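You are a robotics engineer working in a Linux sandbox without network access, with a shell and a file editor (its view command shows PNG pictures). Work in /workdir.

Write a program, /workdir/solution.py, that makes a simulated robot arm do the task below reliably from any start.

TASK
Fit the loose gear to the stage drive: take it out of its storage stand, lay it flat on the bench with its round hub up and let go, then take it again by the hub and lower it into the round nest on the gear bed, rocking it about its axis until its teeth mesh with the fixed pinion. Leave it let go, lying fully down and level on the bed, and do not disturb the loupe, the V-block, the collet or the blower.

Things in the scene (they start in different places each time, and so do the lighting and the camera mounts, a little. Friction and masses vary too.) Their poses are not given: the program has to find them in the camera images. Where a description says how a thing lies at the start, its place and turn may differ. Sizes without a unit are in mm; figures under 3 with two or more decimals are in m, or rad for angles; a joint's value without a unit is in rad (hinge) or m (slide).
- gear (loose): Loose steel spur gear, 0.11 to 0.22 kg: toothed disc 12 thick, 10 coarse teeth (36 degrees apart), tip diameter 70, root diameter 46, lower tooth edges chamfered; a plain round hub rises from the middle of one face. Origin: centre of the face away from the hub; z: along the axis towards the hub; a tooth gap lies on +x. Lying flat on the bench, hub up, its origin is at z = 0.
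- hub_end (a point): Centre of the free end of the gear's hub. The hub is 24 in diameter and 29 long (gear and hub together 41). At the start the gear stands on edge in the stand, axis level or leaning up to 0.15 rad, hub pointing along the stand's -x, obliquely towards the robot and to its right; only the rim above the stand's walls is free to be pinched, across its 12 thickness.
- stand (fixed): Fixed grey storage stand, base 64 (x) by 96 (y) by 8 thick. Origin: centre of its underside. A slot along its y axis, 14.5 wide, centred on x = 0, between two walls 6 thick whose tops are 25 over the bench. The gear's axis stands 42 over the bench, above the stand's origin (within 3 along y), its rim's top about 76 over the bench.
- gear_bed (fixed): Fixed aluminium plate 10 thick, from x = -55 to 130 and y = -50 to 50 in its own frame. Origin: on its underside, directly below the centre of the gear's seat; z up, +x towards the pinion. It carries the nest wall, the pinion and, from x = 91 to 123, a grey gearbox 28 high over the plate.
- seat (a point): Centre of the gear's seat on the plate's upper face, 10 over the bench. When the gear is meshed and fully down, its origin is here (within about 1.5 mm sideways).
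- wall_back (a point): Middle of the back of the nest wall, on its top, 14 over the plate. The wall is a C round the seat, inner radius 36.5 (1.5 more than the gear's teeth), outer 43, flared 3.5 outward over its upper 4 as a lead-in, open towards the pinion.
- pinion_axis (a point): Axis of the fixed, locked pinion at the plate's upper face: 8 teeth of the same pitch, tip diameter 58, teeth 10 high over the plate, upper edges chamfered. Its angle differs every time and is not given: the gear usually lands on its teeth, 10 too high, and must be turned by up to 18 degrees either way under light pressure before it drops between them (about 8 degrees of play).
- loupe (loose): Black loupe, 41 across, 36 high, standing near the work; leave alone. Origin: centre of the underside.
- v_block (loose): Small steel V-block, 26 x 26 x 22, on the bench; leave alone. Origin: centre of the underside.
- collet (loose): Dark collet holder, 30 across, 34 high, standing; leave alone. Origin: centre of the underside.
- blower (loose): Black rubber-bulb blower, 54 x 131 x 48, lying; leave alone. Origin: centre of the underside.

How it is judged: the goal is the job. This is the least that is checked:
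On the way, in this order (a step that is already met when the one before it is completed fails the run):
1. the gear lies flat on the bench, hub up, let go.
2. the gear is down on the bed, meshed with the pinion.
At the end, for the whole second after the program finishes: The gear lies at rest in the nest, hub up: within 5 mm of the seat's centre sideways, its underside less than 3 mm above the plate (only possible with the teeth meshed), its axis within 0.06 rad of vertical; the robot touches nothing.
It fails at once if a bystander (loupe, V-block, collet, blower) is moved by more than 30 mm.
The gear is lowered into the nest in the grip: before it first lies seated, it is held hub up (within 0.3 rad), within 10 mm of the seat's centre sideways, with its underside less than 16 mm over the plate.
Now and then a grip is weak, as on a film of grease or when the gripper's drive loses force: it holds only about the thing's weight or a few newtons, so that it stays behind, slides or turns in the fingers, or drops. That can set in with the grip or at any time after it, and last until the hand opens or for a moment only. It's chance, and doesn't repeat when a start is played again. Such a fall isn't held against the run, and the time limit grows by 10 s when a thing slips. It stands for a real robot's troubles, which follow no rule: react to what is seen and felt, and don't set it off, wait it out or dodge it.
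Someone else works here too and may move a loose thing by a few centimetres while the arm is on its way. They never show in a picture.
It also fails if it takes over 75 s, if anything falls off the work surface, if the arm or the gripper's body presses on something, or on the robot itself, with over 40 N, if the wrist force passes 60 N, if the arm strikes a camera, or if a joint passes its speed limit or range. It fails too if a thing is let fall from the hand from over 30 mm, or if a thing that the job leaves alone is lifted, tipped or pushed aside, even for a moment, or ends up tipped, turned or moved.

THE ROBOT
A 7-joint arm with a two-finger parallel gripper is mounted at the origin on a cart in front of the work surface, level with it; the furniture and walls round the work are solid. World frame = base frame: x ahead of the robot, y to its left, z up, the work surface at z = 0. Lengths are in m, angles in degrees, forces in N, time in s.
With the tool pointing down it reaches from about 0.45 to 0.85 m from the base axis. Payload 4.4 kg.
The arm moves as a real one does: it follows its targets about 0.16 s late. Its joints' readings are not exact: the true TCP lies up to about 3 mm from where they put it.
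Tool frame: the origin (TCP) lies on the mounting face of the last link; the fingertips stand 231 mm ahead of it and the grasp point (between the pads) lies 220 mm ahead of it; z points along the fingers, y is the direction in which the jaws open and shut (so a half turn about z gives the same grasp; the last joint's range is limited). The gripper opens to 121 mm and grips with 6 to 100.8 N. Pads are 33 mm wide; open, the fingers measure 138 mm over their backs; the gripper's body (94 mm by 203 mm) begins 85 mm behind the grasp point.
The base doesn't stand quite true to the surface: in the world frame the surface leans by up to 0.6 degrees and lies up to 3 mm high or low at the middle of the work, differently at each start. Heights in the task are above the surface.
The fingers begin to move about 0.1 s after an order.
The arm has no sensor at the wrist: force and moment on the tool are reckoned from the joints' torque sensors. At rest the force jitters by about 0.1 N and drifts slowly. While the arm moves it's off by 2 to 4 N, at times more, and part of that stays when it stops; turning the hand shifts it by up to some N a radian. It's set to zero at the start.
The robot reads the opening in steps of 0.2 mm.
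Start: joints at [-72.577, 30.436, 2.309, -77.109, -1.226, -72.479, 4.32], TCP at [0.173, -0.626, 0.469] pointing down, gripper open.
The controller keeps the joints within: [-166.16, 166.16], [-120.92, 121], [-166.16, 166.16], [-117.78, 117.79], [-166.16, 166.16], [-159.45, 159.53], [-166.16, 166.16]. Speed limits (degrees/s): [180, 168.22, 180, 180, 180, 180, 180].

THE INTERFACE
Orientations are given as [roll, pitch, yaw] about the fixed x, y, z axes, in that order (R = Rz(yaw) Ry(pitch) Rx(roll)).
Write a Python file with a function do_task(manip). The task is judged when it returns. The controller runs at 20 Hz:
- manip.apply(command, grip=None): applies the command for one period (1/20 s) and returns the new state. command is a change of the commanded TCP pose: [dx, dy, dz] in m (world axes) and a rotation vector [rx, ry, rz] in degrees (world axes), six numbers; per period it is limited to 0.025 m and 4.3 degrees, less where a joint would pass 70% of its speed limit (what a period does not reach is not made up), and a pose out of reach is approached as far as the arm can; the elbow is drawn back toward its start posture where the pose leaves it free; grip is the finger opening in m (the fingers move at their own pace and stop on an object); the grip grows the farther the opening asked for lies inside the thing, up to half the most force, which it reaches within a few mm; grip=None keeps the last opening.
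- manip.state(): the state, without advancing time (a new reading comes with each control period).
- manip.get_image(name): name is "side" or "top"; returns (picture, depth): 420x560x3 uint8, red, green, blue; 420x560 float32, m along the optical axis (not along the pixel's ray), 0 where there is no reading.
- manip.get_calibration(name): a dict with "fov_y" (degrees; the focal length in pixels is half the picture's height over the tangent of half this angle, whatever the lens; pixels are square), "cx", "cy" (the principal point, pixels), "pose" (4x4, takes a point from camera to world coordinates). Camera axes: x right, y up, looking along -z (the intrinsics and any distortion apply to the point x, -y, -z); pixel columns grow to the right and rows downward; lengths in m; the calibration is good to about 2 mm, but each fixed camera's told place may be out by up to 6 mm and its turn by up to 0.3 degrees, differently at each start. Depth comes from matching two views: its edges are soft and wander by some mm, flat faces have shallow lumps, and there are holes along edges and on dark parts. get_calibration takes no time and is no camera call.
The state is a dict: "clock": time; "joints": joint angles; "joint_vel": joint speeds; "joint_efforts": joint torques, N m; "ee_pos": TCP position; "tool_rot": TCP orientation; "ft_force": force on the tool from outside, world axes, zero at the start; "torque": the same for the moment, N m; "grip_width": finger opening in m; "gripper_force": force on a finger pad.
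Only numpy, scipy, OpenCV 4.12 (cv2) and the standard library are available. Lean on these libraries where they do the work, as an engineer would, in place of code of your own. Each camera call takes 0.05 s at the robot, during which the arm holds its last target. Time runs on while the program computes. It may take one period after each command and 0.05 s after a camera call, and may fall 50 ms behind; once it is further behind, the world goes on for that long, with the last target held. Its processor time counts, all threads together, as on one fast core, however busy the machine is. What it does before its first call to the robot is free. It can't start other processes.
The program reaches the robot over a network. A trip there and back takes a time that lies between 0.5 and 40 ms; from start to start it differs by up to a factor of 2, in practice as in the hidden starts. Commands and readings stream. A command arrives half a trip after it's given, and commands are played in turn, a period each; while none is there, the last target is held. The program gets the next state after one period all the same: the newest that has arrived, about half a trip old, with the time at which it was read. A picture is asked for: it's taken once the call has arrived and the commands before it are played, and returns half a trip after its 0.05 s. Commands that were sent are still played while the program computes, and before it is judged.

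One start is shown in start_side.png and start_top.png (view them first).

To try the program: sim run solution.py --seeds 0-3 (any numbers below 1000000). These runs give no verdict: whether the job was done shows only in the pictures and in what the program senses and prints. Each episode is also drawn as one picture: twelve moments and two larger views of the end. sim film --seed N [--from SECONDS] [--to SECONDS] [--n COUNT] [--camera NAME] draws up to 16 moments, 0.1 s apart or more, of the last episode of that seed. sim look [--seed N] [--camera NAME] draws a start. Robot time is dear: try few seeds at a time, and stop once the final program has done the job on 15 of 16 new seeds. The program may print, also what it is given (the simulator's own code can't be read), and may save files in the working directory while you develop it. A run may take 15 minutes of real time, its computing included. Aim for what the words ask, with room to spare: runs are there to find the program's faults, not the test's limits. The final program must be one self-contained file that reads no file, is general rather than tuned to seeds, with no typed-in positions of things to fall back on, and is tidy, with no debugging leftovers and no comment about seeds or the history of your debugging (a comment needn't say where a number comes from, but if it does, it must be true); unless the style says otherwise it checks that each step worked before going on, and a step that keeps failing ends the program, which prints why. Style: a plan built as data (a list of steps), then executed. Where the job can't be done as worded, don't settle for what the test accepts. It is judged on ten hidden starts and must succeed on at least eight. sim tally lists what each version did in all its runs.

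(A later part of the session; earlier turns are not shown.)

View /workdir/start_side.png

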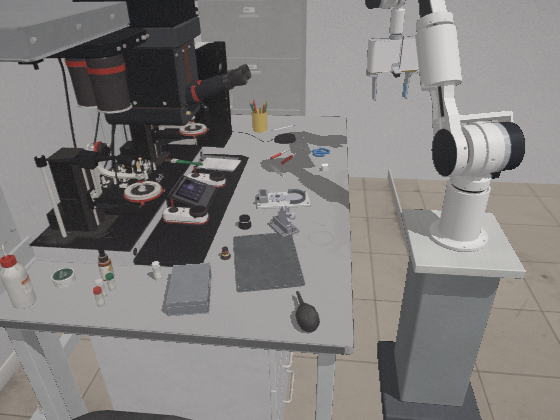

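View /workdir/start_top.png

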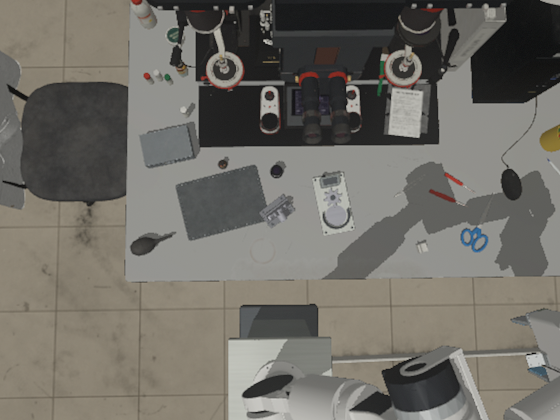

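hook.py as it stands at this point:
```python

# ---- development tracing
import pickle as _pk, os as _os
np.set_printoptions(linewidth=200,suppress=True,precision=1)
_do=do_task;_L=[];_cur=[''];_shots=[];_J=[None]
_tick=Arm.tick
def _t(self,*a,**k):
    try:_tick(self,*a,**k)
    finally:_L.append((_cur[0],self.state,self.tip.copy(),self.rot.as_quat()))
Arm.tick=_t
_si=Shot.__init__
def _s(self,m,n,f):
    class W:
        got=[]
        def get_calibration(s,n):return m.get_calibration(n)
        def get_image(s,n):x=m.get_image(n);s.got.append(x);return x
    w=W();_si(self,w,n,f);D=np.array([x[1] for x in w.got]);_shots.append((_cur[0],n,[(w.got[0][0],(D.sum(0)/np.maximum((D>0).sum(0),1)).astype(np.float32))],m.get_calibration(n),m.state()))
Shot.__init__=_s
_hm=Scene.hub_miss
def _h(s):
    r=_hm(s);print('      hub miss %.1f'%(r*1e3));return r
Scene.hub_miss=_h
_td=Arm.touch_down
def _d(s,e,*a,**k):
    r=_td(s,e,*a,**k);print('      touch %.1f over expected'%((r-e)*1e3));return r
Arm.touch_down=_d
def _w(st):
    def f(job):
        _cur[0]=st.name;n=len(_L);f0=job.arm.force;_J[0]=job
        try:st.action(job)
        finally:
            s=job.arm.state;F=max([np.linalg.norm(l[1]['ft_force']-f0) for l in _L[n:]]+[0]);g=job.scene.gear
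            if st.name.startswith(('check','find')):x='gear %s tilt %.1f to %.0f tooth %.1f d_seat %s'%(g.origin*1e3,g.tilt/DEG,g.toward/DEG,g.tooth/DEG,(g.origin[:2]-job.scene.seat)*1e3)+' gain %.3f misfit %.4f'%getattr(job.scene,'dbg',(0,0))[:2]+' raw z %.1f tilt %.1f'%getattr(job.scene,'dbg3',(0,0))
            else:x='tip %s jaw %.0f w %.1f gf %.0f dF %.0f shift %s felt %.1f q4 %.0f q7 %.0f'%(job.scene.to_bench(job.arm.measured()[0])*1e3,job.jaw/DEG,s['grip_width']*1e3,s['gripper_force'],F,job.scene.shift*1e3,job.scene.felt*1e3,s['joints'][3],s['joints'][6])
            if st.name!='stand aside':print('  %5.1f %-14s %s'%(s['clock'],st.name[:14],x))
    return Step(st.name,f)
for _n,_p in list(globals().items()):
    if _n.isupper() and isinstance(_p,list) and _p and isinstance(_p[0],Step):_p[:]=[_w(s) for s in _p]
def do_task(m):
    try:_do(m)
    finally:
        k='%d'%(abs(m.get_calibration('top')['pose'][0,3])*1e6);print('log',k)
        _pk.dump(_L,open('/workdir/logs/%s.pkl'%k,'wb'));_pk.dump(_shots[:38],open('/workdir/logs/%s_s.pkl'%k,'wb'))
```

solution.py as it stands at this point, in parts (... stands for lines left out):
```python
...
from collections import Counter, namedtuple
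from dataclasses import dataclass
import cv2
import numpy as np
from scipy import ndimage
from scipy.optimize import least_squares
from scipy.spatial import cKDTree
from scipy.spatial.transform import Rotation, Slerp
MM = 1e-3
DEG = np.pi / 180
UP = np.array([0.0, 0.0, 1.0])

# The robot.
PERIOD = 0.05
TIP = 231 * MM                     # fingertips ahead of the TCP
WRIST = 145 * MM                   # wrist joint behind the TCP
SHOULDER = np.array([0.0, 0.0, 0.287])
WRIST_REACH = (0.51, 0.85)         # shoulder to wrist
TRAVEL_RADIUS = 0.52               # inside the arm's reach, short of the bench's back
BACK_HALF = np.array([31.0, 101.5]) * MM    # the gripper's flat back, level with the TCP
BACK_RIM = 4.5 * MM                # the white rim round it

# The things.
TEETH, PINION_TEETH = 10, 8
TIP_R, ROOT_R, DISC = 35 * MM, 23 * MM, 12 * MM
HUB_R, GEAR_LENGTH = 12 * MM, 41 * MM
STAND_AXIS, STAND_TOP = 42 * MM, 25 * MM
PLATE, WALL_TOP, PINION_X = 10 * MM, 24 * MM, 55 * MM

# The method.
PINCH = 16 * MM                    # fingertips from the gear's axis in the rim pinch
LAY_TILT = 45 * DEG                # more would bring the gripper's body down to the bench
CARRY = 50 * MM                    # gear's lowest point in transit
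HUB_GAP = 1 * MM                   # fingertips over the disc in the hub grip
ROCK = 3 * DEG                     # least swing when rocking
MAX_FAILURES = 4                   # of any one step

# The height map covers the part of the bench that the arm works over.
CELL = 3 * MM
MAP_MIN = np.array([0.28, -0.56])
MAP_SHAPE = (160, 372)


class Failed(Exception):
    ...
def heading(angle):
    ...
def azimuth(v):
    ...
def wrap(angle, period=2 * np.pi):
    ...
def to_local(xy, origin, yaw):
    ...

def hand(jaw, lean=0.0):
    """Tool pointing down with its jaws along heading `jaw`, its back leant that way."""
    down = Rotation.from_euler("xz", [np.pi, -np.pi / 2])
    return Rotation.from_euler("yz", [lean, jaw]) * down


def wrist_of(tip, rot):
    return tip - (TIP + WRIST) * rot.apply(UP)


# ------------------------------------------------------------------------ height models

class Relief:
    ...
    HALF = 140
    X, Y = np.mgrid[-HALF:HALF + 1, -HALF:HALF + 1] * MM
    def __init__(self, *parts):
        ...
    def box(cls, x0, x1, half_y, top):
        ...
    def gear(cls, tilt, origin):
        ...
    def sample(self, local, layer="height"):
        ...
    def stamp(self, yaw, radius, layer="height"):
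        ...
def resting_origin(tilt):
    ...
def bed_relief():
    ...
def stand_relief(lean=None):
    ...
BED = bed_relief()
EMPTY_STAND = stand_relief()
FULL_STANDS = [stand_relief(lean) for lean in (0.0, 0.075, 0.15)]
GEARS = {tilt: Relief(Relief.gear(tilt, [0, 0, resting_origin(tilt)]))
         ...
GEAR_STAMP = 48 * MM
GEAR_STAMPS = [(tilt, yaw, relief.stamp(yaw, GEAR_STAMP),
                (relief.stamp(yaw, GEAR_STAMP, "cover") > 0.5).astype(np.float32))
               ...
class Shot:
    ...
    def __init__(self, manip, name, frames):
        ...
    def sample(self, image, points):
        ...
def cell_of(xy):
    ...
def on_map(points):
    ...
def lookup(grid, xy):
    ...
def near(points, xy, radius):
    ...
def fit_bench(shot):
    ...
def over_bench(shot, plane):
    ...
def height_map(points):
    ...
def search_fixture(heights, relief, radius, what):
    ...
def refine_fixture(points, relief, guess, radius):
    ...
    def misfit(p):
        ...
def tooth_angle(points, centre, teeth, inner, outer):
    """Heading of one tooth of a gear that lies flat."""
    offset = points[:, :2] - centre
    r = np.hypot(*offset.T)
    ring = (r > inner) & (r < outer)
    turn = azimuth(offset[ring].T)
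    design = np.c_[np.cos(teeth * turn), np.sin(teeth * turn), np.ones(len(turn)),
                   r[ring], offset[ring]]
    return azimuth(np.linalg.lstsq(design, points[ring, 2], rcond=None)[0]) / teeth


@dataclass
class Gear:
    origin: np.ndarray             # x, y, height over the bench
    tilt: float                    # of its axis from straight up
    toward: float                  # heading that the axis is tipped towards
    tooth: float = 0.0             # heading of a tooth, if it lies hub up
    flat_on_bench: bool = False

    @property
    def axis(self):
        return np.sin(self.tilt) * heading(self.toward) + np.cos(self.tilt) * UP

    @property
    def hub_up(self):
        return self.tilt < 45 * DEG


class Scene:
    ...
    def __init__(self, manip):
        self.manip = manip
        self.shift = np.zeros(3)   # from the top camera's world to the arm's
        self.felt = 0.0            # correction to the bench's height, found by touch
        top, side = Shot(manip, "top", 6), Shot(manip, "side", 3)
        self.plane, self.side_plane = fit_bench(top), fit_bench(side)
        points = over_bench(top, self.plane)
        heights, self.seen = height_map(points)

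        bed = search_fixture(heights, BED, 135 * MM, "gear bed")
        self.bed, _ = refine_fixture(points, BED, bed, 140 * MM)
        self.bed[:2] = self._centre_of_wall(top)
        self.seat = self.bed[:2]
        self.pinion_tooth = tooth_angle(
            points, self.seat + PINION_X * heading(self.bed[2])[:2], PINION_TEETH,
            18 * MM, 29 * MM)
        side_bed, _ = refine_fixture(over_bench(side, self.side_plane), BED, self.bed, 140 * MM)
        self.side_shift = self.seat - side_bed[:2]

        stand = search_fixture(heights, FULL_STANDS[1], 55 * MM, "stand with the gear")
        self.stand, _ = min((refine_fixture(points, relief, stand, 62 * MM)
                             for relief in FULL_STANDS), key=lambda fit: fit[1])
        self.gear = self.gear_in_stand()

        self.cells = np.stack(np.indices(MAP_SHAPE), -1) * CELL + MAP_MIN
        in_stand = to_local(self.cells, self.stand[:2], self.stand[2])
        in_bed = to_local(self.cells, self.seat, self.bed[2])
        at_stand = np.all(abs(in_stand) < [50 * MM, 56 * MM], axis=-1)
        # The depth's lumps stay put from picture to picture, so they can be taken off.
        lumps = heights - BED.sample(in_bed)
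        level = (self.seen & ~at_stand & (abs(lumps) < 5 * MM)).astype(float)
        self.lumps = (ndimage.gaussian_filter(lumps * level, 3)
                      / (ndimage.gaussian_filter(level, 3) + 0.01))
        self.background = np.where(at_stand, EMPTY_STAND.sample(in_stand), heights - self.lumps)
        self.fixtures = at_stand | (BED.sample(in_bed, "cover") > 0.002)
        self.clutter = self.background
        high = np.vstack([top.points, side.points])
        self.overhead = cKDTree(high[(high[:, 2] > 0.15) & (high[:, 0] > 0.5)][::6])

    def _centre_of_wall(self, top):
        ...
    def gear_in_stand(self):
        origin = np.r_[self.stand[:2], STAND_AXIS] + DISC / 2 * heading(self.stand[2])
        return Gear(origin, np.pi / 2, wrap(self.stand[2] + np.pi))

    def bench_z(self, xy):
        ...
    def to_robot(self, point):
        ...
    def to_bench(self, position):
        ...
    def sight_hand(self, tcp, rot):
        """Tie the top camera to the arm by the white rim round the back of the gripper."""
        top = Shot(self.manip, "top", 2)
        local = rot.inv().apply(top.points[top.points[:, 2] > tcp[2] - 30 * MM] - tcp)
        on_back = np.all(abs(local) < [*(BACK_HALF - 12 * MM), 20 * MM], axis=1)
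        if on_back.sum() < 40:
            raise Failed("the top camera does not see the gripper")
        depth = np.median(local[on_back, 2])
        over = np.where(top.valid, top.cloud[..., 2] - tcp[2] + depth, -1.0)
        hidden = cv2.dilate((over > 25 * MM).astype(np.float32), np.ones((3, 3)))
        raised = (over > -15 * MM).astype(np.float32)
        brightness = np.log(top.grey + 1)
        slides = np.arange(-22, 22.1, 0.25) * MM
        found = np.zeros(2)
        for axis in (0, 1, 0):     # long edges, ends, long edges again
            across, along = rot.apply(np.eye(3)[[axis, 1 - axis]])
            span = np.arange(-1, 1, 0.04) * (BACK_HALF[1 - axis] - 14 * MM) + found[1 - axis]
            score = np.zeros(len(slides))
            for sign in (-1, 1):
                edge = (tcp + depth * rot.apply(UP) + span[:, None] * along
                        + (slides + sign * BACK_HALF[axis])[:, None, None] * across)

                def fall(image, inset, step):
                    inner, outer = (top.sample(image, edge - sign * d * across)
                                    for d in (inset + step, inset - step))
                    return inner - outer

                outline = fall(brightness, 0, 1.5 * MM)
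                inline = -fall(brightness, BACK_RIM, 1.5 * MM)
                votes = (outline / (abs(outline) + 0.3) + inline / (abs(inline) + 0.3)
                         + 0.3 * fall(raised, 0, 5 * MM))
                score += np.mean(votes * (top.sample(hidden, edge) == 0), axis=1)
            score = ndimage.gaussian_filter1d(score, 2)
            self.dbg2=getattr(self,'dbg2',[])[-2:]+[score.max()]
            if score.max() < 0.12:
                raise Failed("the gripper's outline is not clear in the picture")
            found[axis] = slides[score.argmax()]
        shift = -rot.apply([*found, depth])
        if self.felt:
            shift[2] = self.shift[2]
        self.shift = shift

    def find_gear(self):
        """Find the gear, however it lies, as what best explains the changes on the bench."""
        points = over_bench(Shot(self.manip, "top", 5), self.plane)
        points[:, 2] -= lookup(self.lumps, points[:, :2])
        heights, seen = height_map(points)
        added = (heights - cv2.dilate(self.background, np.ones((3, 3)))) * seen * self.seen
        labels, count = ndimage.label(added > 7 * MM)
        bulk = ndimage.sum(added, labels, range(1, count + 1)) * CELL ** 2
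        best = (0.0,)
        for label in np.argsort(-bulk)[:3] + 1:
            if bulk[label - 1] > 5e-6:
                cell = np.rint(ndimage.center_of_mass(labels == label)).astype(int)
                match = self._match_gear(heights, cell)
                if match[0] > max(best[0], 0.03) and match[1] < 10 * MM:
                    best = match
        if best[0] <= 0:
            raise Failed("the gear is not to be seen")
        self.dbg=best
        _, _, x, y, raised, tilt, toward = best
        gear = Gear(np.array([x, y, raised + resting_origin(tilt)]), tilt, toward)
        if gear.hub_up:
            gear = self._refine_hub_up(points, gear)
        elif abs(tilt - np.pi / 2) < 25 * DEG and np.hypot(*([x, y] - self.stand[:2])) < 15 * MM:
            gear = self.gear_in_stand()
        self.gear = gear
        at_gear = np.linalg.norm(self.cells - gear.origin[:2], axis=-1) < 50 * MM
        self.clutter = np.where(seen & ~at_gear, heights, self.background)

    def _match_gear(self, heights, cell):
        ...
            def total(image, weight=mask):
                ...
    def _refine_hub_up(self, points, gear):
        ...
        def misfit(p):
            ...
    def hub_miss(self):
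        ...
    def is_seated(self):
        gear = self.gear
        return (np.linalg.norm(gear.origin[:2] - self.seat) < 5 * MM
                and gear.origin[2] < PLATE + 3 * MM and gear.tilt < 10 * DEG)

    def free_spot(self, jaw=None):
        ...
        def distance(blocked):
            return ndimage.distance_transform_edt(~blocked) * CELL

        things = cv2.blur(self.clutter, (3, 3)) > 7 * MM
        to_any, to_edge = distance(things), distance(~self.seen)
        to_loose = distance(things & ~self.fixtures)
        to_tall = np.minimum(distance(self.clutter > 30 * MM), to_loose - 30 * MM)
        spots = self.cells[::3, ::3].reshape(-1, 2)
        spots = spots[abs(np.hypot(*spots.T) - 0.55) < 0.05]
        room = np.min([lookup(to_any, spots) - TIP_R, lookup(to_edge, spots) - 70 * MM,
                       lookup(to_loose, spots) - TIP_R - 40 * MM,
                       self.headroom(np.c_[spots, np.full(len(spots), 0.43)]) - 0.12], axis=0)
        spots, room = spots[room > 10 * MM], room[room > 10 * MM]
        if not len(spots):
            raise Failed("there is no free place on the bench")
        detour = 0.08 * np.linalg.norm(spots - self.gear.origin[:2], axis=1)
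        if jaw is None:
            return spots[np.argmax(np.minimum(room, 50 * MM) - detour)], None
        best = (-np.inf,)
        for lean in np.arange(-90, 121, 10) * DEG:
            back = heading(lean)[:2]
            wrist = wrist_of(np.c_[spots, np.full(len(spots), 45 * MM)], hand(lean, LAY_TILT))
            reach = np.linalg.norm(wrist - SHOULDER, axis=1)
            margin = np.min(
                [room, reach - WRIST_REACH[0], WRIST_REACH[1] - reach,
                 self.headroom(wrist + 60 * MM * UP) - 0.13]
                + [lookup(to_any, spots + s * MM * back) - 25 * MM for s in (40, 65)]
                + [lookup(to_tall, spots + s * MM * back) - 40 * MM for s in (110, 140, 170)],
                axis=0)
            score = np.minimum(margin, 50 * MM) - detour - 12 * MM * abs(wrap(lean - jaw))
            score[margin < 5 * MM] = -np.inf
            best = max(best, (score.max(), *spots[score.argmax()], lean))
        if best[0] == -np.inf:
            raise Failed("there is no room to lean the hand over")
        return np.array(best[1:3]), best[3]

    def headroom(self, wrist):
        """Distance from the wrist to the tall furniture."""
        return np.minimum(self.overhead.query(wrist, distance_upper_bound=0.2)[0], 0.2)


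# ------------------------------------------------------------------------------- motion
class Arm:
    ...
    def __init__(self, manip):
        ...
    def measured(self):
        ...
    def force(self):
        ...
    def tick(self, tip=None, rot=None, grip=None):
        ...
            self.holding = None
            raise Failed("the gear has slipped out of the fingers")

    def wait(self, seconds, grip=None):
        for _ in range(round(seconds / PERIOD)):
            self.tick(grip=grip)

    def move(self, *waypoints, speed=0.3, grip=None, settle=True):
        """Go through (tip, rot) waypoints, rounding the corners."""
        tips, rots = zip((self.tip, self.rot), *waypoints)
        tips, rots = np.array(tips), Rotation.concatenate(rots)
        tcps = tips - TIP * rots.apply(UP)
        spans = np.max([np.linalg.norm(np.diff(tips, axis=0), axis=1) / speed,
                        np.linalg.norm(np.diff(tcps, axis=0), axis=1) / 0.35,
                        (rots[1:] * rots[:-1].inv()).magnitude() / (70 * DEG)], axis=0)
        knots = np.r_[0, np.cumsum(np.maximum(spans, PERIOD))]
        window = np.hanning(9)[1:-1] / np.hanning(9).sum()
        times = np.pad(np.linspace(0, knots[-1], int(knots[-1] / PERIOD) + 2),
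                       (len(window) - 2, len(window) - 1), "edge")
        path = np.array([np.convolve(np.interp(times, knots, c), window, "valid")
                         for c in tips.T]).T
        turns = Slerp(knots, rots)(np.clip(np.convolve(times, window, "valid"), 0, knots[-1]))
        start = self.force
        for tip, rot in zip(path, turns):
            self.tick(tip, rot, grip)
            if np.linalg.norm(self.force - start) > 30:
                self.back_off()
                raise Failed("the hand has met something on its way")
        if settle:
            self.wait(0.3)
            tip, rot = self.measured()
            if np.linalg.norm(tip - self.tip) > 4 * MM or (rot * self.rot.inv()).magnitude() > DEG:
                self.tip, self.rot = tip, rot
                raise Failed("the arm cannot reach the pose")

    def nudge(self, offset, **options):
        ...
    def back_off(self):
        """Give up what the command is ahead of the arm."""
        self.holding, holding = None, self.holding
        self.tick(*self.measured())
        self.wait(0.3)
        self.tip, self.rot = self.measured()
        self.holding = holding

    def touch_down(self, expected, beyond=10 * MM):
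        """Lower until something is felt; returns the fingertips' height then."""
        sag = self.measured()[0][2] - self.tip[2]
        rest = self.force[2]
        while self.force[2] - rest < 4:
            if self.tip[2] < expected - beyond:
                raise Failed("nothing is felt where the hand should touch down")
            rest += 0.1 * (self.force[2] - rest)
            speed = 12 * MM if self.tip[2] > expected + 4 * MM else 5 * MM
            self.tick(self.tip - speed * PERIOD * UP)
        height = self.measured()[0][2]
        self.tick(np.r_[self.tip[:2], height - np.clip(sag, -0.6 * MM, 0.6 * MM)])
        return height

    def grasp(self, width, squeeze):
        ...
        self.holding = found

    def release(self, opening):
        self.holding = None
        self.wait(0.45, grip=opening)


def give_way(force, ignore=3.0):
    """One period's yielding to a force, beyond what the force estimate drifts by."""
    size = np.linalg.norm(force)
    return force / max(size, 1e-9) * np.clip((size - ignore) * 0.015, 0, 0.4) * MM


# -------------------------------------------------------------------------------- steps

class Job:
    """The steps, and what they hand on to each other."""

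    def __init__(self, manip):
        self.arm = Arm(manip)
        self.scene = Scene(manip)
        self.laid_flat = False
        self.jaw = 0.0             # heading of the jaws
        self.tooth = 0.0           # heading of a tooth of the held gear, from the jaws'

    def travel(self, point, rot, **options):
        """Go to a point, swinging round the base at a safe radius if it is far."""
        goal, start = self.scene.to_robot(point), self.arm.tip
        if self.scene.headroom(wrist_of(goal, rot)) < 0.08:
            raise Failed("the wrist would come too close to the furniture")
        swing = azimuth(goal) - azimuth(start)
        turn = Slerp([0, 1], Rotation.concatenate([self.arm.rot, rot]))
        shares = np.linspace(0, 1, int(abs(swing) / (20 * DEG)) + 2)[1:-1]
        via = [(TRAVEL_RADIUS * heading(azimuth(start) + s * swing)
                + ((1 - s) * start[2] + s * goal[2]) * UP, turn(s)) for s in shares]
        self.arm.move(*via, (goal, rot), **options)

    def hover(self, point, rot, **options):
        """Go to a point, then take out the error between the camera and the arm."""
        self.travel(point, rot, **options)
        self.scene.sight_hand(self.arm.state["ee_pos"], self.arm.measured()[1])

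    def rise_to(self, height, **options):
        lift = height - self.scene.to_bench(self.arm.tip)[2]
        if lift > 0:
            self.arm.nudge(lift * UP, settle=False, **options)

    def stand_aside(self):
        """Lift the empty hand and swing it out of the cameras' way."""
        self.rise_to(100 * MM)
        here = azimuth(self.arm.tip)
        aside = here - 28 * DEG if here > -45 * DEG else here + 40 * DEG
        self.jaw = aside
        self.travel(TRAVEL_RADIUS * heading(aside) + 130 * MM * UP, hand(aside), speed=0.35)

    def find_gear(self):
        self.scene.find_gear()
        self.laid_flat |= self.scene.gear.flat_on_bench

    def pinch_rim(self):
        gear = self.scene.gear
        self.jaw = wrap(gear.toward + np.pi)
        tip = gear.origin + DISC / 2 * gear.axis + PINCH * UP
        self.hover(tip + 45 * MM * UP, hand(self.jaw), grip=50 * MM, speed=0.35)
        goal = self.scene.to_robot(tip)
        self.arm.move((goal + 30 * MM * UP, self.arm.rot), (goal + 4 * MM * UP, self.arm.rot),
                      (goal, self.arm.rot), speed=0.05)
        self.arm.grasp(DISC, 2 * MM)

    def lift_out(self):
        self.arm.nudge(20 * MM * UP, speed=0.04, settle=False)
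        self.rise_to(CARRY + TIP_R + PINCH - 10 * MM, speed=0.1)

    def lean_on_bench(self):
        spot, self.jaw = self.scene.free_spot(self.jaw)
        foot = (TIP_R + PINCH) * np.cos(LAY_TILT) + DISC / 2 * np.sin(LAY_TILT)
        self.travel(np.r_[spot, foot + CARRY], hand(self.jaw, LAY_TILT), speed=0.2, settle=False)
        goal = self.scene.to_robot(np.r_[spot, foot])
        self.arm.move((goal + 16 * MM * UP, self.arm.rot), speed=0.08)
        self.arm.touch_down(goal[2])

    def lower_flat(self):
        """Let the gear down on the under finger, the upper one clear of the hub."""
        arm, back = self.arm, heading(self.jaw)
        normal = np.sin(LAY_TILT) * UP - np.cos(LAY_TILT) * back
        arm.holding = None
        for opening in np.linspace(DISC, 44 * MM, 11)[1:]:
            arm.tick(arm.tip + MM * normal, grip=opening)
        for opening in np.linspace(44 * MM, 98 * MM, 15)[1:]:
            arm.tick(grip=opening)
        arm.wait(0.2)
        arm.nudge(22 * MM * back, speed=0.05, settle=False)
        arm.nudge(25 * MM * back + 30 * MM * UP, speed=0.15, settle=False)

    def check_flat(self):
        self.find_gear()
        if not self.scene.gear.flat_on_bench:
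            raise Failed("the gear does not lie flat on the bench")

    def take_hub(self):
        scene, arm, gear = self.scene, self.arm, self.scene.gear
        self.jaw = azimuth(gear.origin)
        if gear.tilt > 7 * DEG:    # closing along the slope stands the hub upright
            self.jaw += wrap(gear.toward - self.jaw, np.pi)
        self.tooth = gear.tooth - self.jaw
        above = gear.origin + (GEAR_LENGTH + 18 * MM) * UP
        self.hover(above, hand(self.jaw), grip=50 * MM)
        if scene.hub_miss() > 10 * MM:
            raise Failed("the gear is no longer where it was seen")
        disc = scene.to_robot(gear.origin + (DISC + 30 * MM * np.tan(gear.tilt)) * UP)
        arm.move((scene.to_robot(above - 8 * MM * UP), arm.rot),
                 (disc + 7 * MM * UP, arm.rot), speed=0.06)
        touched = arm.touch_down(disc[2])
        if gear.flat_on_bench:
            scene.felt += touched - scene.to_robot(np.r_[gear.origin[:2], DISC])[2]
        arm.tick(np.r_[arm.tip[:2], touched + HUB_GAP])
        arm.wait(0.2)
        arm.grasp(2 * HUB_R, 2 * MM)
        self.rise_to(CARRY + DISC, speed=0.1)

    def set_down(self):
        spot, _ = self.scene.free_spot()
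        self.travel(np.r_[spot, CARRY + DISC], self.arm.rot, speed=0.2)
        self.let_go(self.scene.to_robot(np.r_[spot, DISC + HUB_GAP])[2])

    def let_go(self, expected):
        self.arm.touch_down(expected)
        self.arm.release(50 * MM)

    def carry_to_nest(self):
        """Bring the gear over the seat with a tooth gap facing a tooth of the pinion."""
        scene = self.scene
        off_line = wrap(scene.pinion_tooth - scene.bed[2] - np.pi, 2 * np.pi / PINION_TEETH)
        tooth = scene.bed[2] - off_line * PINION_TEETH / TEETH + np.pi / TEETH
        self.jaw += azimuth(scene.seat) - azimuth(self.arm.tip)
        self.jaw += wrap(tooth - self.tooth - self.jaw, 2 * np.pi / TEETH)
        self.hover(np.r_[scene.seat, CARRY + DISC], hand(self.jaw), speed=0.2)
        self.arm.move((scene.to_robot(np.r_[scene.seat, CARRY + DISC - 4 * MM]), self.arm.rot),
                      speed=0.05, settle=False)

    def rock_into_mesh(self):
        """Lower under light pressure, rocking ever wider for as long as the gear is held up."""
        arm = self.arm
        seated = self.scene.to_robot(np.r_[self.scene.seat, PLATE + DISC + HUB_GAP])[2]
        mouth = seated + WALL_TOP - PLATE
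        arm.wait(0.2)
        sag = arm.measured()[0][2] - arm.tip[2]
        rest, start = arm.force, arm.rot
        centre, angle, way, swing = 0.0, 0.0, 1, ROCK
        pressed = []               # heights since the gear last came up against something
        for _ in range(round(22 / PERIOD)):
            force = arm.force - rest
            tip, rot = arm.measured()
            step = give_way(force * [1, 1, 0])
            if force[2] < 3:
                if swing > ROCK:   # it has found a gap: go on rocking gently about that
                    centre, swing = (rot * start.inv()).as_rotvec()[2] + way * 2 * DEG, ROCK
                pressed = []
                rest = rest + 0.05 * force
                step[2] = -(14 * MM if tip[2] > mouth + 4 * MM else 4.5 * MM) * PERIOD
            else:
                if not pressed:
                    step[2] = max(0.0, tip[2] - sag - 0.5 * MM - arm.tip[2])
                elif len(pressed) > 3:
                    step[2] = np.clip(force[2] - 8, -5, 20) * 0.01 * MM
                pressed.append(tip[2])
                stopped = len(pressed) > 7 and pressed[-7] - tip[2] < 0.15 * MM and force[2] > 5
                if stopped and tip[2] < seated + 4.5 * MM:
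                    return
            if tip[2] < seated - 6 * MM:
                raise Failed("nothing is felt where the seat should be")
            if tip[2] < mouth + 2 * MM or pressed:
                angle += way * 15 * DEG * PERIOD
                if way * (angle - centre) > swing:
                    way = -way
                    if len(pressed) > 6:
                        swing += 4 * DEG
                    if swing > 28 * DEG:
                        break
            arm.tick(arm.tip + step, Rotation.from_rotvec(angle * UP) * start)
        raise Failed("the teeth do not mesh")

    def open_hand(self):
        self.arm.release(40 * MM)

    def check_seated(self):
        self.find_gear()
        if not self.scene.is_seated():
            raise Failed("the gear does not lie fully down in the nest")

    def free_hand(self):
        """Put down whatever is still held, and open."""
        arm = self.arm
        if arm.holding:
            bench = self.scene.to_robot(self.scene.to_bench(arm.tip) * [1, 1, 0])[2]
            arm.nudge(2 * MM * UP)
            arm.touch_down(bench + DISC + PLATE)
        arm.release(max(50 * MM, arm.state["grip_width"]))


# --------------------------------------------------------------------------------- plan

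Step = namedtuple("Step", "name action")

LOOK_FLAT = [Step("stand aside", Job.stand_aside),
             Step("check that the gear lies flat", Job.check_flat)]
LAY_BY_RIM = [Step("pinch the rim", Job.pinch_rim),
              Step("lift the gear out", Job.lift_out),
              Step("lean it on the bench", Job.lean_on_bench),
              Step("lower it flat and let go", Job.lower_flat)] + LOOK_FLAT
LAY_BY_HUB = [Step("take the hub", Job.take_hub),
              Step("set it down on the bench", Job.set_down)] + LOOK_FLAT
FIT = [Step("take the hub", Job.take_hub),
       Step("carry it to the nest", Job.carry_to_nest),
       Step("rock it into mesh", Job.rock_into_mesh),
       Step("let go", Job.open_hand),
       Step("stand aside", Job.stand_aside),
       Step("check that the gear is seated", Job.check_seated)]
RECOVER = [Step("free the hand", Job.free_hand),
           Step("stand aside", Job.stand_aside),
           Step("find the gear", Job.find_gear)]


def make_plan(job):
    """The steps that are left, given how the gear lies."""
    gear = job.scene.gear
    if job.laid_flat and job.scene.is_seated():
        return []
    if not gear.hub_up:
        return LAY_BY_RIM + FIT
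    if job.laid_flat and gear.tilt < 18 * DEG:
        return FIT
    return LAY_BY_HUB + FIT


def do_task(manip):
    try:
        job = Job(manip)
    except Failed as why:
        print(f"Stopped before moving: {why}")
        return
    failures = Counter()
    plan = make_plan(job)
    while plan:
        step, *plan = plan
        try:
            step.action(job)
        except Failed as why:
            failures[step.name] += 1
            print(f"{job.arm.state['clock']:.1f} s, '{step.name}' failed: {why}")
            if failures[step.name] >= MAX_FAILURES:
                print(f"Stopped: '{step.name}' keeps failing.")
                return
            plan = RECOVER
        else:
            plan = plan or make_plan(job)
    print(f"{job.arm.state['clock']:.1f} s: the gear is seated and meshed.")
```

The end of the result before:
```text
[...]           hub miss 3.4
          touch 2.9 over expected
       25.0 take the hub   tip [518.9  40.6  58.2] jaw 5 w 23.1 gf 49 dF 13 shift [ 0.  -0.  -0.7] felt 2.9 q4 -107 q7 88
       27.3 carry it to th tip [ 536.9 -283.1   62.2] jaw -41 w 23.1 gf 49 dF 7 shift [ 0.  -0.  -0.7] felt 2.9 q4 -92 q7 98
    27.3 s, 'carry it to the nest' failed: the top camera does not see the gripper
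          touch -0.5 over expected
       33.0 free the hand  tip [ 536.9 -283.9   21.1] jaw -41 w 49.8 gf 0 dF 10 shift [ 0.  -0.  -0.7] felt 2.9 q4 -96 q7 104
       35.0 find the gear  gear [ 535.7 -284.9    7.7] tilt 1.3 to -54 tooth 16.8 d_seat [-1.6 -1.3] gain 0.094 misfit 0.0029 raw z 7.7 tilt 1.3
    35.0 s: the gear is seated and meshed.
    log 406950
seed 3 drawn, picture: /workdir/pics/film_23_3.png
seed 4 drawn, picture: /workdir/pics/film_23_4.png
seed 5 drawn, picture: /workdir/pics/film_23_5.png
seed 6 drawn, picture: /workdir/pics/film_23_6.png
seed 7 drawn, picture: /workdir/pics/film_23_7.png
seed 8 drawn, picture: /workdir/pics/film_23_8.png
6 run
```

```bash
cd /workdir; python3 - <<'E'
s=open('solution.py').read()
def rep(a,b):
    global s
    assert s.count(a)==1,a
    s=s.replace(a,b)
def between(a,b,new):
    global s
    i=s.index(a);j=s.index(b,i);s=s[:i]+new+s[j:]
between("BACK_HALF =","\n# The things",'''BACK_HALF = np.array([31.0, 101.5]) * MM    # the gripper's flat back
BACK_Z = -2 * MM                   # where that lies along the tool's axis
BACK_RIM = 4.5 * MM                # the white rim round it
''')
rep("STAND_AXIS, STAND_TOP = 42 * MM, 25 * MM\n","ON_ITS_SIDE = 128 * DEG            # tilt of the gear when it rests on its teeth and hub\nSTAND_AXIS = 42 * MM\n")
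rep("ROCK = 3 * DEG                     # least swing when rocking\n","ROCK = 3 * DEG                     # least swing when rocking\nOUT_OF_MESH = 13 * DEG             # on the way down, so that a dropped gear does not fall home\n")
rep('''def wrist_of(tip, rot):''','''def twist(jaw, point):
    """How far the last joint is from its middle, with the jaws along `jaw` over a point."""
    return wrap(jaw - azimuth(point) - np.pi / 2)


def wrist_of(tip, rot):''')
rep('''    flat_on_bench: bool = False
''','''    flat_on_bench: bool = False
    in_stand: bool = False
''')
rep('''    @property
    def hub_up(self):''','''    @property
    def middle(self):
        """Centre of the toothed disc."""
        return self.origin + DISC / 2 * self.axis

    @property
    def hub_up(self):''')
rep("wrap(self.stand[2] + np.pi))","wrap(self.stand[2] + np.pi), in_stand=True)")
rep("        self.shift = np.zeros(3)   # from the top camera's world to the arm's\n","        self.shift = np.zeros(3)   # from the top camera's world to the arm's\n")
rep('''        """Tie the top camera to the arm by the white rim round the back of the gripper."""''','''        """Shift from the top camera to the arm, by the white rim round the gripper's back.

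        None if the wrist hides too much of it.
        """''')
rep('''            raise Failed("the top camera does not see the gripper")''',"            return None")
between("            if score.max() < 0.12:","    def find_gear(self):",'''            if score.max() < 0.35:
                return None
            found[axis] = slides[score.argmax()]
        return -rot.apply([*found, depth - BACK_Z])

''')
rep("PLATE + 3 * MM and gear.tilt","PLATE + 2 * MM and gear.tilt")
rep('''            score = np.minimum(margin, 50 * MM) - detour - 12 * MM * abs(wrap(lean - jaw))
            score[margin < 5 * MM] = -np.inf
''','''            score = np.minimum(margin, 50 * MM) - detour - 12 * MM * abs(wrap(lean - jaw))
            score[(margin < 5 * MM) | (abs(twist(lean, spots.T)) > MAX_TWIST)] = -np.inf
''')
rep("TRAVEL_RADIUS =","MAX_TWIST = 145 * DEG              # of the last joint\nTRAVEL_RADIUS =")
rep('''    def headroom(self, wrist):''','''    def within_reach(self, point, rot):
        wrist = wrist_of(point, rot)
        return (WRIST_REACH[0] < np.linalg.norm(wrist - SHOULDER) < WRIST_REACH[1]
                and self.headroom(wrist + 40 * MM * UP) > 0.10)

    def headroom(self, wrist):''')
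rep("def move(self, *waypoints, speed=0.3, grip=None, settle=True):","def move(self, *waypoints, speed=0.3, grip=None, settle=True, limit=25.0):")
rep("np.linalg.norm(self.force - start) > 30","np.linalg.norm(self.force - start) > limit")
between("    def touch_down(","def give_way",'''    def touch(self, expected, out=UP):
        """Feel along -out for a surface that is expected when the tips reach a point.

        Returns how much sooner it came.
        """
        sag = np.clip((self.measured()[0] - self.tip) @ out, -0.6 * MM, 0.6 * MM)
        rest = self.force @ out
        while self.force @ out - rest < 4:
            to_go = (self.tip - expected) @ out
            if to_go < -12 * MM:
                raise Failed("nothing is felt where the hand should touch")
            rest += 0.1 * (self.force @ out - rest)
            self.tick(self.tip - (12 * MM if to_go > 4 * MM else 5 * MM) * PERIOD * out)
        tip = self.measured()[0]
        self.tick(self.tip + ((tip - self.tip) @ out - sag) * out)
        return (tip - expected) @ out

    def grasp(self, width, tolerance=2.5 * MM):
        """Close on something `width` across, giving way to any push back from it."""
        rest, shut = self.force, width - tolerance - 1 * MM
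        openings = np.arange(self.state["grip_width"], shut, -70 * MM * PERIOD)
        for opening in [*openings, *[shut] * 10]:
            self.tick(self.tip + give_way(self.force - rest), grip=opening)
        found, force = self.state["grip_width"], self.state["gripper_force"]
        if abs(found - width) > tolerance or force < FIRM:
            raise Failed(f"bad grip: {found / MM:.1f} mm wide at {force:.0f} N")
        self.holding = found

    def release(self, by=20 * MM):
        self.holding = None
        self.wait(0.45, grip=min(self.state["grip_width"] + by, 0.12))


''')
rep("MAX_FAILURES =","FIRM = 15.0                        # N on a pad; less is a weak grip\nMAX_FAILURES =")
between("class Job:","# --------------------------------------------------------------------------------- plan",'''class Job:
    """The steps, and what they hand on to each other."""

    def __init__(self, manip):
        self.arm = Arm(manip)
        self.scene = Scene(manip)
        self.sighted = False       # the top camera has been tied to the arm
        self.laid_flat = False     # the gear has lain flat on the bench, let go
        self.lowered = False       # it has been lowered into the nest in the grip
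        self.jaw = 0.0             # heading of the jaws
        self.tooth = 0.0           # heading of a tooth of the held gear, from the jaws'

    # Getting about.

    def travel(self, point, rot, **options):
        """Go to a point, swinging round the base at a safe radius if it is far."""
        arm, goal = self.arm, self.scene.to_robot(point)
        if self.scene.headroom(wrist_of(goal, rot)) < 0.08:
            raise Failed("the wrist would come too close to the furniture")
        start, swing = arm.tip, azimuth(goal) - azimuth(arm.tip)
        rots = [arm.rot, rot]
        twists = [twist(azimuth(-r.apply([0, 1, 0])), p) for r, p in zip(rots, (start, goal))]
        if abs(twists[1] - twists[0]) > 130 * DEG:    # keep the last joint off its stops
            rots.insert(1, hand(azimuth(start) + swing / 2 + np.mean(twists) + np.pi / 2))
        turn = Slerp(np.linspace(0, 1, len(rots)), Rotation.concatenate(rots))
        legs = max(int(abs(swing) / (20 * DEG)) + 1, len(rots) - 1)
        via = [(TRAVEL_RADIUS * heading(azimuth(start) + s * swing)
                + ((1 - s) * start[2] + s * goal[2]) * UP, turn(s))
               for s in np.arange(1, legs) / legs]
        arm.move(*via, (goal, rot), **options)

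    def sight(self):
        return self.scene.sight_hand(self.arm.state["ee_pos"], self.arm.measured()[1])

    def sight_hand(self):
        """Show the hand to the top camera, straight below it."""
        self.jaw = azimuth(self.scene.camera) + np.random.uniform(-10, 10) * DEG
        self.travel(TRAVEL_RADIUS * heading(self.jaw) + 120 * MM * UP, hand(self.jaw),
                    speed=0.35, grip=50 * MM)
        shift = self.sight()
        if shift is None:
            raise Failed("the top camera does not make out the gripper")
        self.scene.shift, self.sighted = shift, True

    def hover(self, point, rot, **options):
        """Go to a point and, if the camera sees the hand there, update the local error."""
        self.travel(point, rot, **options)
        if rot.apply(UP)[2] < -0.999:
            shift = self.sight()
            if shift is not None and np.linalg.norm((shift - self.scene.shift)[:2]) < 5 * MM:
                self.scene.shift[:2] = shift[:2]

    def descend(self, point, *stops, **options):
        """Go in along the tool's axis to a point, by way of stops short of it."""
        goal, rot = self.scene.to_robot(point), self.arm.rot
        self.arm.move(*[(goal - d * rot.apply(UP), rot) for d in (*stops, 0)], **options)

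    def rise_to(self, height, **options):
        lift = height - self.scene.to_bench(self.arm.tip)[2]
        if lift > 0:
            self.arm.nudge(lift * UP, settle=False, **options)

    def stand_aside(self):
        """Lift the empty hand and swing it out of the cameras' way."""
        self.rise_to(100 * MM)
        self.jaw = max(azimuth(self.arm.tip) - 30 * DEG, -75 * DEG)
        self.travel(TRAVEL_RADIUS * heading(self.jaw) + 130 * MM * UP, hand(self.jaw), speed=0.35)

    def find_gear(self):
        self.scene.find_gear()
        self.laid_flat |= self.scene.gear.flat_on_bench

    # From on edge to flat.

    def rim_grip(self):
        """Fingertips' place, jaws' heading and lean for pinching the top of the rim."""
        gear = self.scene.gear
        jaw, lean = wrap(gear.toward + np.pi), np.pi / 2 - gear.tilt
        return gear.middle - PINCH * hand(jaw, lean).apply(UP), jaw, lean

    def can_pinch(self):
        tip, jaw, lean = self.rim_grip()
        return self.scene.gear.in_stand or (
            abs(lean) < 45 * DEG and abs(twist(jaw, tip)) < MAX_TWIST - 20 * DEG
            and self.scene.within_reach(tip, hand(jaw, lean)))

    def pinch_rim(self):
        tip, self.jaw, lean = self.rim_grip()
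        rot = hand(self.jaw, lean)
        if self.scene.gear.in_stand:
            self.hover(tip + 45 * MM * UP, rot, grip=50 * MM)
            self.descend(tip, 30 * MM, speed=0.05)
        else:
            self.travel(tip - 60 * MM * rot.apply(UP), rot, grip=44 * MM, settle=False)
            self.descend(tip - 25 * MM * rot.apply(UP), speed=0.1)
            self.descend(tip, speed=0.018, limit=10)
        self.arm.grasp(DISC)

    def lift_out(self):
        self.arm.nudge(20 * MM * UP, speed=0.05, settle=False)
        self.rise_to(CARRY + TIP_R + PINCH - 10 * MM, speed=0.1)

    def lean_on_bench(self):
        spot, self.jaw = self.scene.free_spot(self.jaw)
        foot = (TIP_R + PINCH) * np.cos(LAY_TILT) + DISC / 2 * np.sin(LAY_TILT)
        self.travel(np.r_[spot, foot + CARRY], hand(self.jaw, LAY_TILT), speed=0.2, settle=False)
        goal = self.scene.to_robot(np.r_[spot, foot])
        self.arm.move((goal + 14 * MM * UP, self.arm.rot), speed=0.08)
        self.arm.touch(goal)

    def lower_flat(self):
        """Let the gear down on the under finger, the upper one clear of the hub."""
        arm, back = self.arm, heading(self.jaw)
        normal = np.sin(LAY_TILT) * UP - np.cos(LAY_TILT) * back
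        arm.holding = None
        for opening in np.linspace(DISC, 44 * MM, 11)[1:]:
            arm.tick(arm.tip + MM * normal, grip=opening)
        for opening in np.linspace(44 * MM, 96 * MM, 15)[1:]:
            arm.tick(grip=opening)
        arm.wait(0.2)
        arm.nudge(22 * MM * back, speed=0.05, settle=False)
        arm.nudge(25 * MM * back + 30 * MM * UP, speed=0.15, settle=False)

    def check_flat(self):
        self.find_gear()
        if not self.scene.gear.flat_on_bench:
            raise Failed("the gear does not lie flat on the bench")

    def turn_round(self):
        """Take a fallen gear across its teeth and put it where its rim can be pinched."""
        scene, arm, gear = self.scene, self.arm, self.scene.gear
        spot, _ = scene.free_spot()
        wanted = azimuth(spot) - 80 * DEG
        toward = gear.toward if gear.tilt < 170 * DEG else wanted
        tilt = min(gear.tilt, ON_ITS_SIDE)
        turn = Rotation.from_euler("zyz", [-toward, tilt - gear.tilt, wanted])
        side = min((-np.pi / 2, np.pi / 2), key=lambda s: max(
            abs(twist(toward + s, gear.origin)), abs(twist(wanted + s, spot))))
        depth = 10 * MM
        tip = gear.middle - depth * UP
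        self.hover(tip + 65 * MM * UP, hand(toward + side), grip=90 * MM)
        self.descend(tip + 18 * MM * UP, speed=0.08)
        self.descend(tip, speed=0.018, limit=10)
        arm.grasp(2 * TIP_R - 2 * MM, tolerance=5 * MM)
        self.rise_to(CARRY + TIP_R - depth, speed=0.1)
        rot = turn * arm.rot
        tip = (np.r_[spot, resting_origin(tilt) + DISC / 2 * np.cos(tilt)]
               + depth * rot.apply(UP))
        self.travel(tip + CARRY * UP, rot, speed=0.2, settle=False)
        arm.move((scene.to_robot(tip) + 12 * MM * UP, rot), speed=0.08)
        arm.touch(scene.to_robot(tip))
        arm.release()

    # By the hub.

    def take_hub(self):
        scene, arm, gear = self.scene, self.arm, self.scene.gear
        self.jaw = azimuth(gear.origin)
        if gear.tilt > 7 * DEG:    # closing along the slope pulls the hub into line
            self.jaw += wrap(gear.toward - self.jaw - 35 * DEG, np.pi) + 35 * DEG
        self.tooth = gear.tooth - self.jaw
        lean = gear.tilt if gear.tilt > 15 * DEG else 0.0
        way = np.sign(np.cos(gear.toward - self.jaw))
        while lean > 0 and not scene.within_reach(gear.middle, hand(self.jaw, way * lean)):
            lean = max(0.0, lean - 5 * DEG)
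        rot = hand(self.jaw, way * lean)
        out = -rot.apply(UP)
        disc = (gear.origin + 25 * MM * gear.axis
                + (DISC - 25 * MM + 28 * MM * np.tan(gear.tilt - lean)) * out)
        self.hover(disc + 47 * MM * out, rot, grip=50 * MM)
        if not lean and scene.hub_miss() > 10 * MM:
            raise Failed("the gear is no longer where it was seen")
        self.descend(disc + (6 if gear.flat_on_bench else 12) * MM * out, 30 * MM, speed=0.06)
        early = arm.touch(scene.to_robot(disc), out)
        if abs(early) > 7 * MM and gear.flat_on_bench:
            raise Failed("the fingers have not come down on the disc")
        arm.tick(arm.tip + (HUB_GAP + 0.4 * MM) * out)
        arm.wait(0.15)
        arm.grasp(2 * HUB_R)
        if gear.flat_on_bench:
            scene.felt += early
        self.rise_to(max(CARRY + DISC, disc[2] + 20 * MM), speed=0.1)

    def set_down(self):
        spot, _ = self.scene.free_spot()
        self.travel(np.r_[spot, CARRY + DISC], hand(self.jaw), speed=0.2, settle=False)
        self.descend(np.r_[spot, DISC + 22 * MM], speed=0.08)
        self.arm.touch(self.scene.to_robot(np.r_[spot, DISC + HUB_GAP]))
        self.arm.release()

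    def carry_to_nest(self):
        """Bring the gear over the seat, OUT_OF_MESH short of the turn at which it should fit."""
        scene = self.scene
        off_line = wrap(scene.pinion_tooth - scene.bed[2] - np.pi, 2 * np.pi / PINION_TEETH)
        tooth = scene.bed[2] - off_line * PINION_TEETH / TEETH + np.pi / TEETH - OUT_OF_MESH
        radial = azimuth(scene.seat)
        self.jaw = radial + wrap(tooth - self.tooth - radial, 2 * np.pi / TEETH)
        self.hover(np.r_[scene.seat, CARRY + DISC], hand(self.jaw), speed=0.2)
        self.descend(np.r_[scene.seat, CARRY + DISC - 4 * MM], speed=0.05)

    def rock_into_mesh(self):
        """Lower under light pressure, rocking ever wider for as long as the gear is held up."""
        arm = self.arm
        seated = self.scene.to_robot(np.r_[self.scene.seat, PLATE + DISC + HUB_GAP])[2]
        mouth = seated + WALL_TOP - PLATE
        sag = arm.measured()[0][2] - arm.tip[2]
        rest, rest_torque, start = arm.force, arm.state["torque"][2], arm.rot
        centre, angle, way, swing = OUT_OF_MESH, 0.0, 1, ROCK
        pressed = []               # heights since the gear last came up against something
        flanks = set()             # ways in which a tooth has stopped the rocking
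        for _ in range(round(18 / PERIOD)):
            force = arm.force - rest
            tip, rot = arm.measured()
            step = give_way(force * [1, 1, 0])
            if force[2] < 3:
                if swing > ROCK:   # it has found a gap: go on rocking gently about that
                    centre, swing = (rot * start.inv()).as_rotvec()[2] + way * 2 * DEG, ROCK
                pressed = []
                rest = rest + 0.05 * force
                step[2] = -(13 * MM if tip[2] > mouth + 4 * MM else 4.5 * MM) * PERIOD
            else:
                if not pressed:
                    step[2] = max(0.0, tip[2] - sag - 0.5 * MM - arm.tip[2])
                elif len(pressed) > 3:
                    step[2] = np.clip(force[2] - 8, -5, 20) * 0.01 * MM
                pressed.append(tip[2])
                stopped = len(pressed) > 7 and pressed[-7] - tip[2] < 0.15 * MM and force[2] > 5
                if stopped and (tip[2] < seated + 4.5 * MM or len(flanks) == 2):
                    self.lowered = True
                    return
                if stopped and arm.state["gripper_force"] < FIRM and swing > ROCK:
                    raise Failed("the grip is too weak to turn the gear")
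            if tip[2] < seated - 7 * MM:
                raise Failed("nothing is felt where the seat should be")
            self.lowered |= tip[2] < mouth
            if tip[2] < mouth + 1 * MM or pressed:
                angle += way * 20 * DEG * PERIOD
                if way * (arm.state["torque"][2] - rest_torque) < -0.5:
                    flanks.add(way)
                    way = -way
                elif way * (angle - centre) > swing:
                    way = -way
                    if len(pressed) > 6:
                        swing += 8 * DEG
                    if swing > 30 * DEG:
                        break
            arm.tick(arm.tip + step, Rotation.from_rotvec(angle * UP) * start)
        raise Failed("the teeth do not mesh")

    def let_go(self):
        self.arm.release()

    def check_seated(self):
        self.find_gear()
        if not self.scene.is_seated():
            raise Failed("the gear does not lie fully down in the nest")

    def free_hand(self):
        """Put down whatever is still held, and open."""
        arm = self.arm
        if arm.holding:
            arm.nudge(2 * MM * UP)
            arm.touch(self.scene.to_robot(np.r_[self.scene.to_bench(arm.tip)[:2], DISC]))
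        arm.release()


''')
rep("        self.plane, self.side_plane =","        self.camera = top.pose[:3, 3]\n        self.plane, self.side_plane =")
rep("Job.open_hand","Job.let_go")
rep('''RECOVER = [Step("free the hand", Job.free_hand),
           Step("stand aside", Job.stand_aside),
           Step("find the gear", Job.find_gear)]
''','''SIGHT = [Step("show the hand to the camera", Job.sight_hand)]
LOOK = [Step("stand aside", Job.stand_aside),
        Step("find the gear", Job.find_gear)]
TURN = [Step("turn the fallen gear round", Job.turn_round)] + LOOK
RECOVER = [Step("free the hand", Job.free_hand)] + LOOK
''')
between("    if job.laid_flat and job.scene.is_seated():","def do_task",'''    if job.lowered and job.scene.is_seated():
        return []
    plan = [] if job.sighted else SIGHT
    if not gear.hub_up:
        return plan + (LAY_BY_RIM + FIT if job.can_pinch() else TURN)
    if job.laid_flat and gear.tilt < 15 * DEG:
        return plan + FIT
    return plan + LAY_BY_HUB + FIT


''')
open('solution.py','w').write(s)
s=open('hook.py').read()
between("_td=Arm","def _w",'''_td=Arm.touch
def _d(s,e,*a,**k):
    r=_td(s,e,*a,**k);print('      touch %.1f early'%(r*1e3));return r
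Arm.touch=_d
_sh=Scene.sight_hand
def _g(s,*a):
    r=_sh(s,*a);print('      sight',None if r is None else r*1e3,np.array(getattr(s,'dbg2',0))*100);return r
Scene.sight_hand=_g
''')
open('hook.py','w').write(s)
E
python3 -c "
from solution import *
print(hand(0.3).apply([0,1,0]),heading(.3),hand(.3,.5).apply(UP))"
```

```text
[-9.55336489e-01 -2.95520207e-01  1.22464680e-16] [0.95533649 0.29552021 0.        ] [-0.45801271 -0.14167993 -0.87758256]
```

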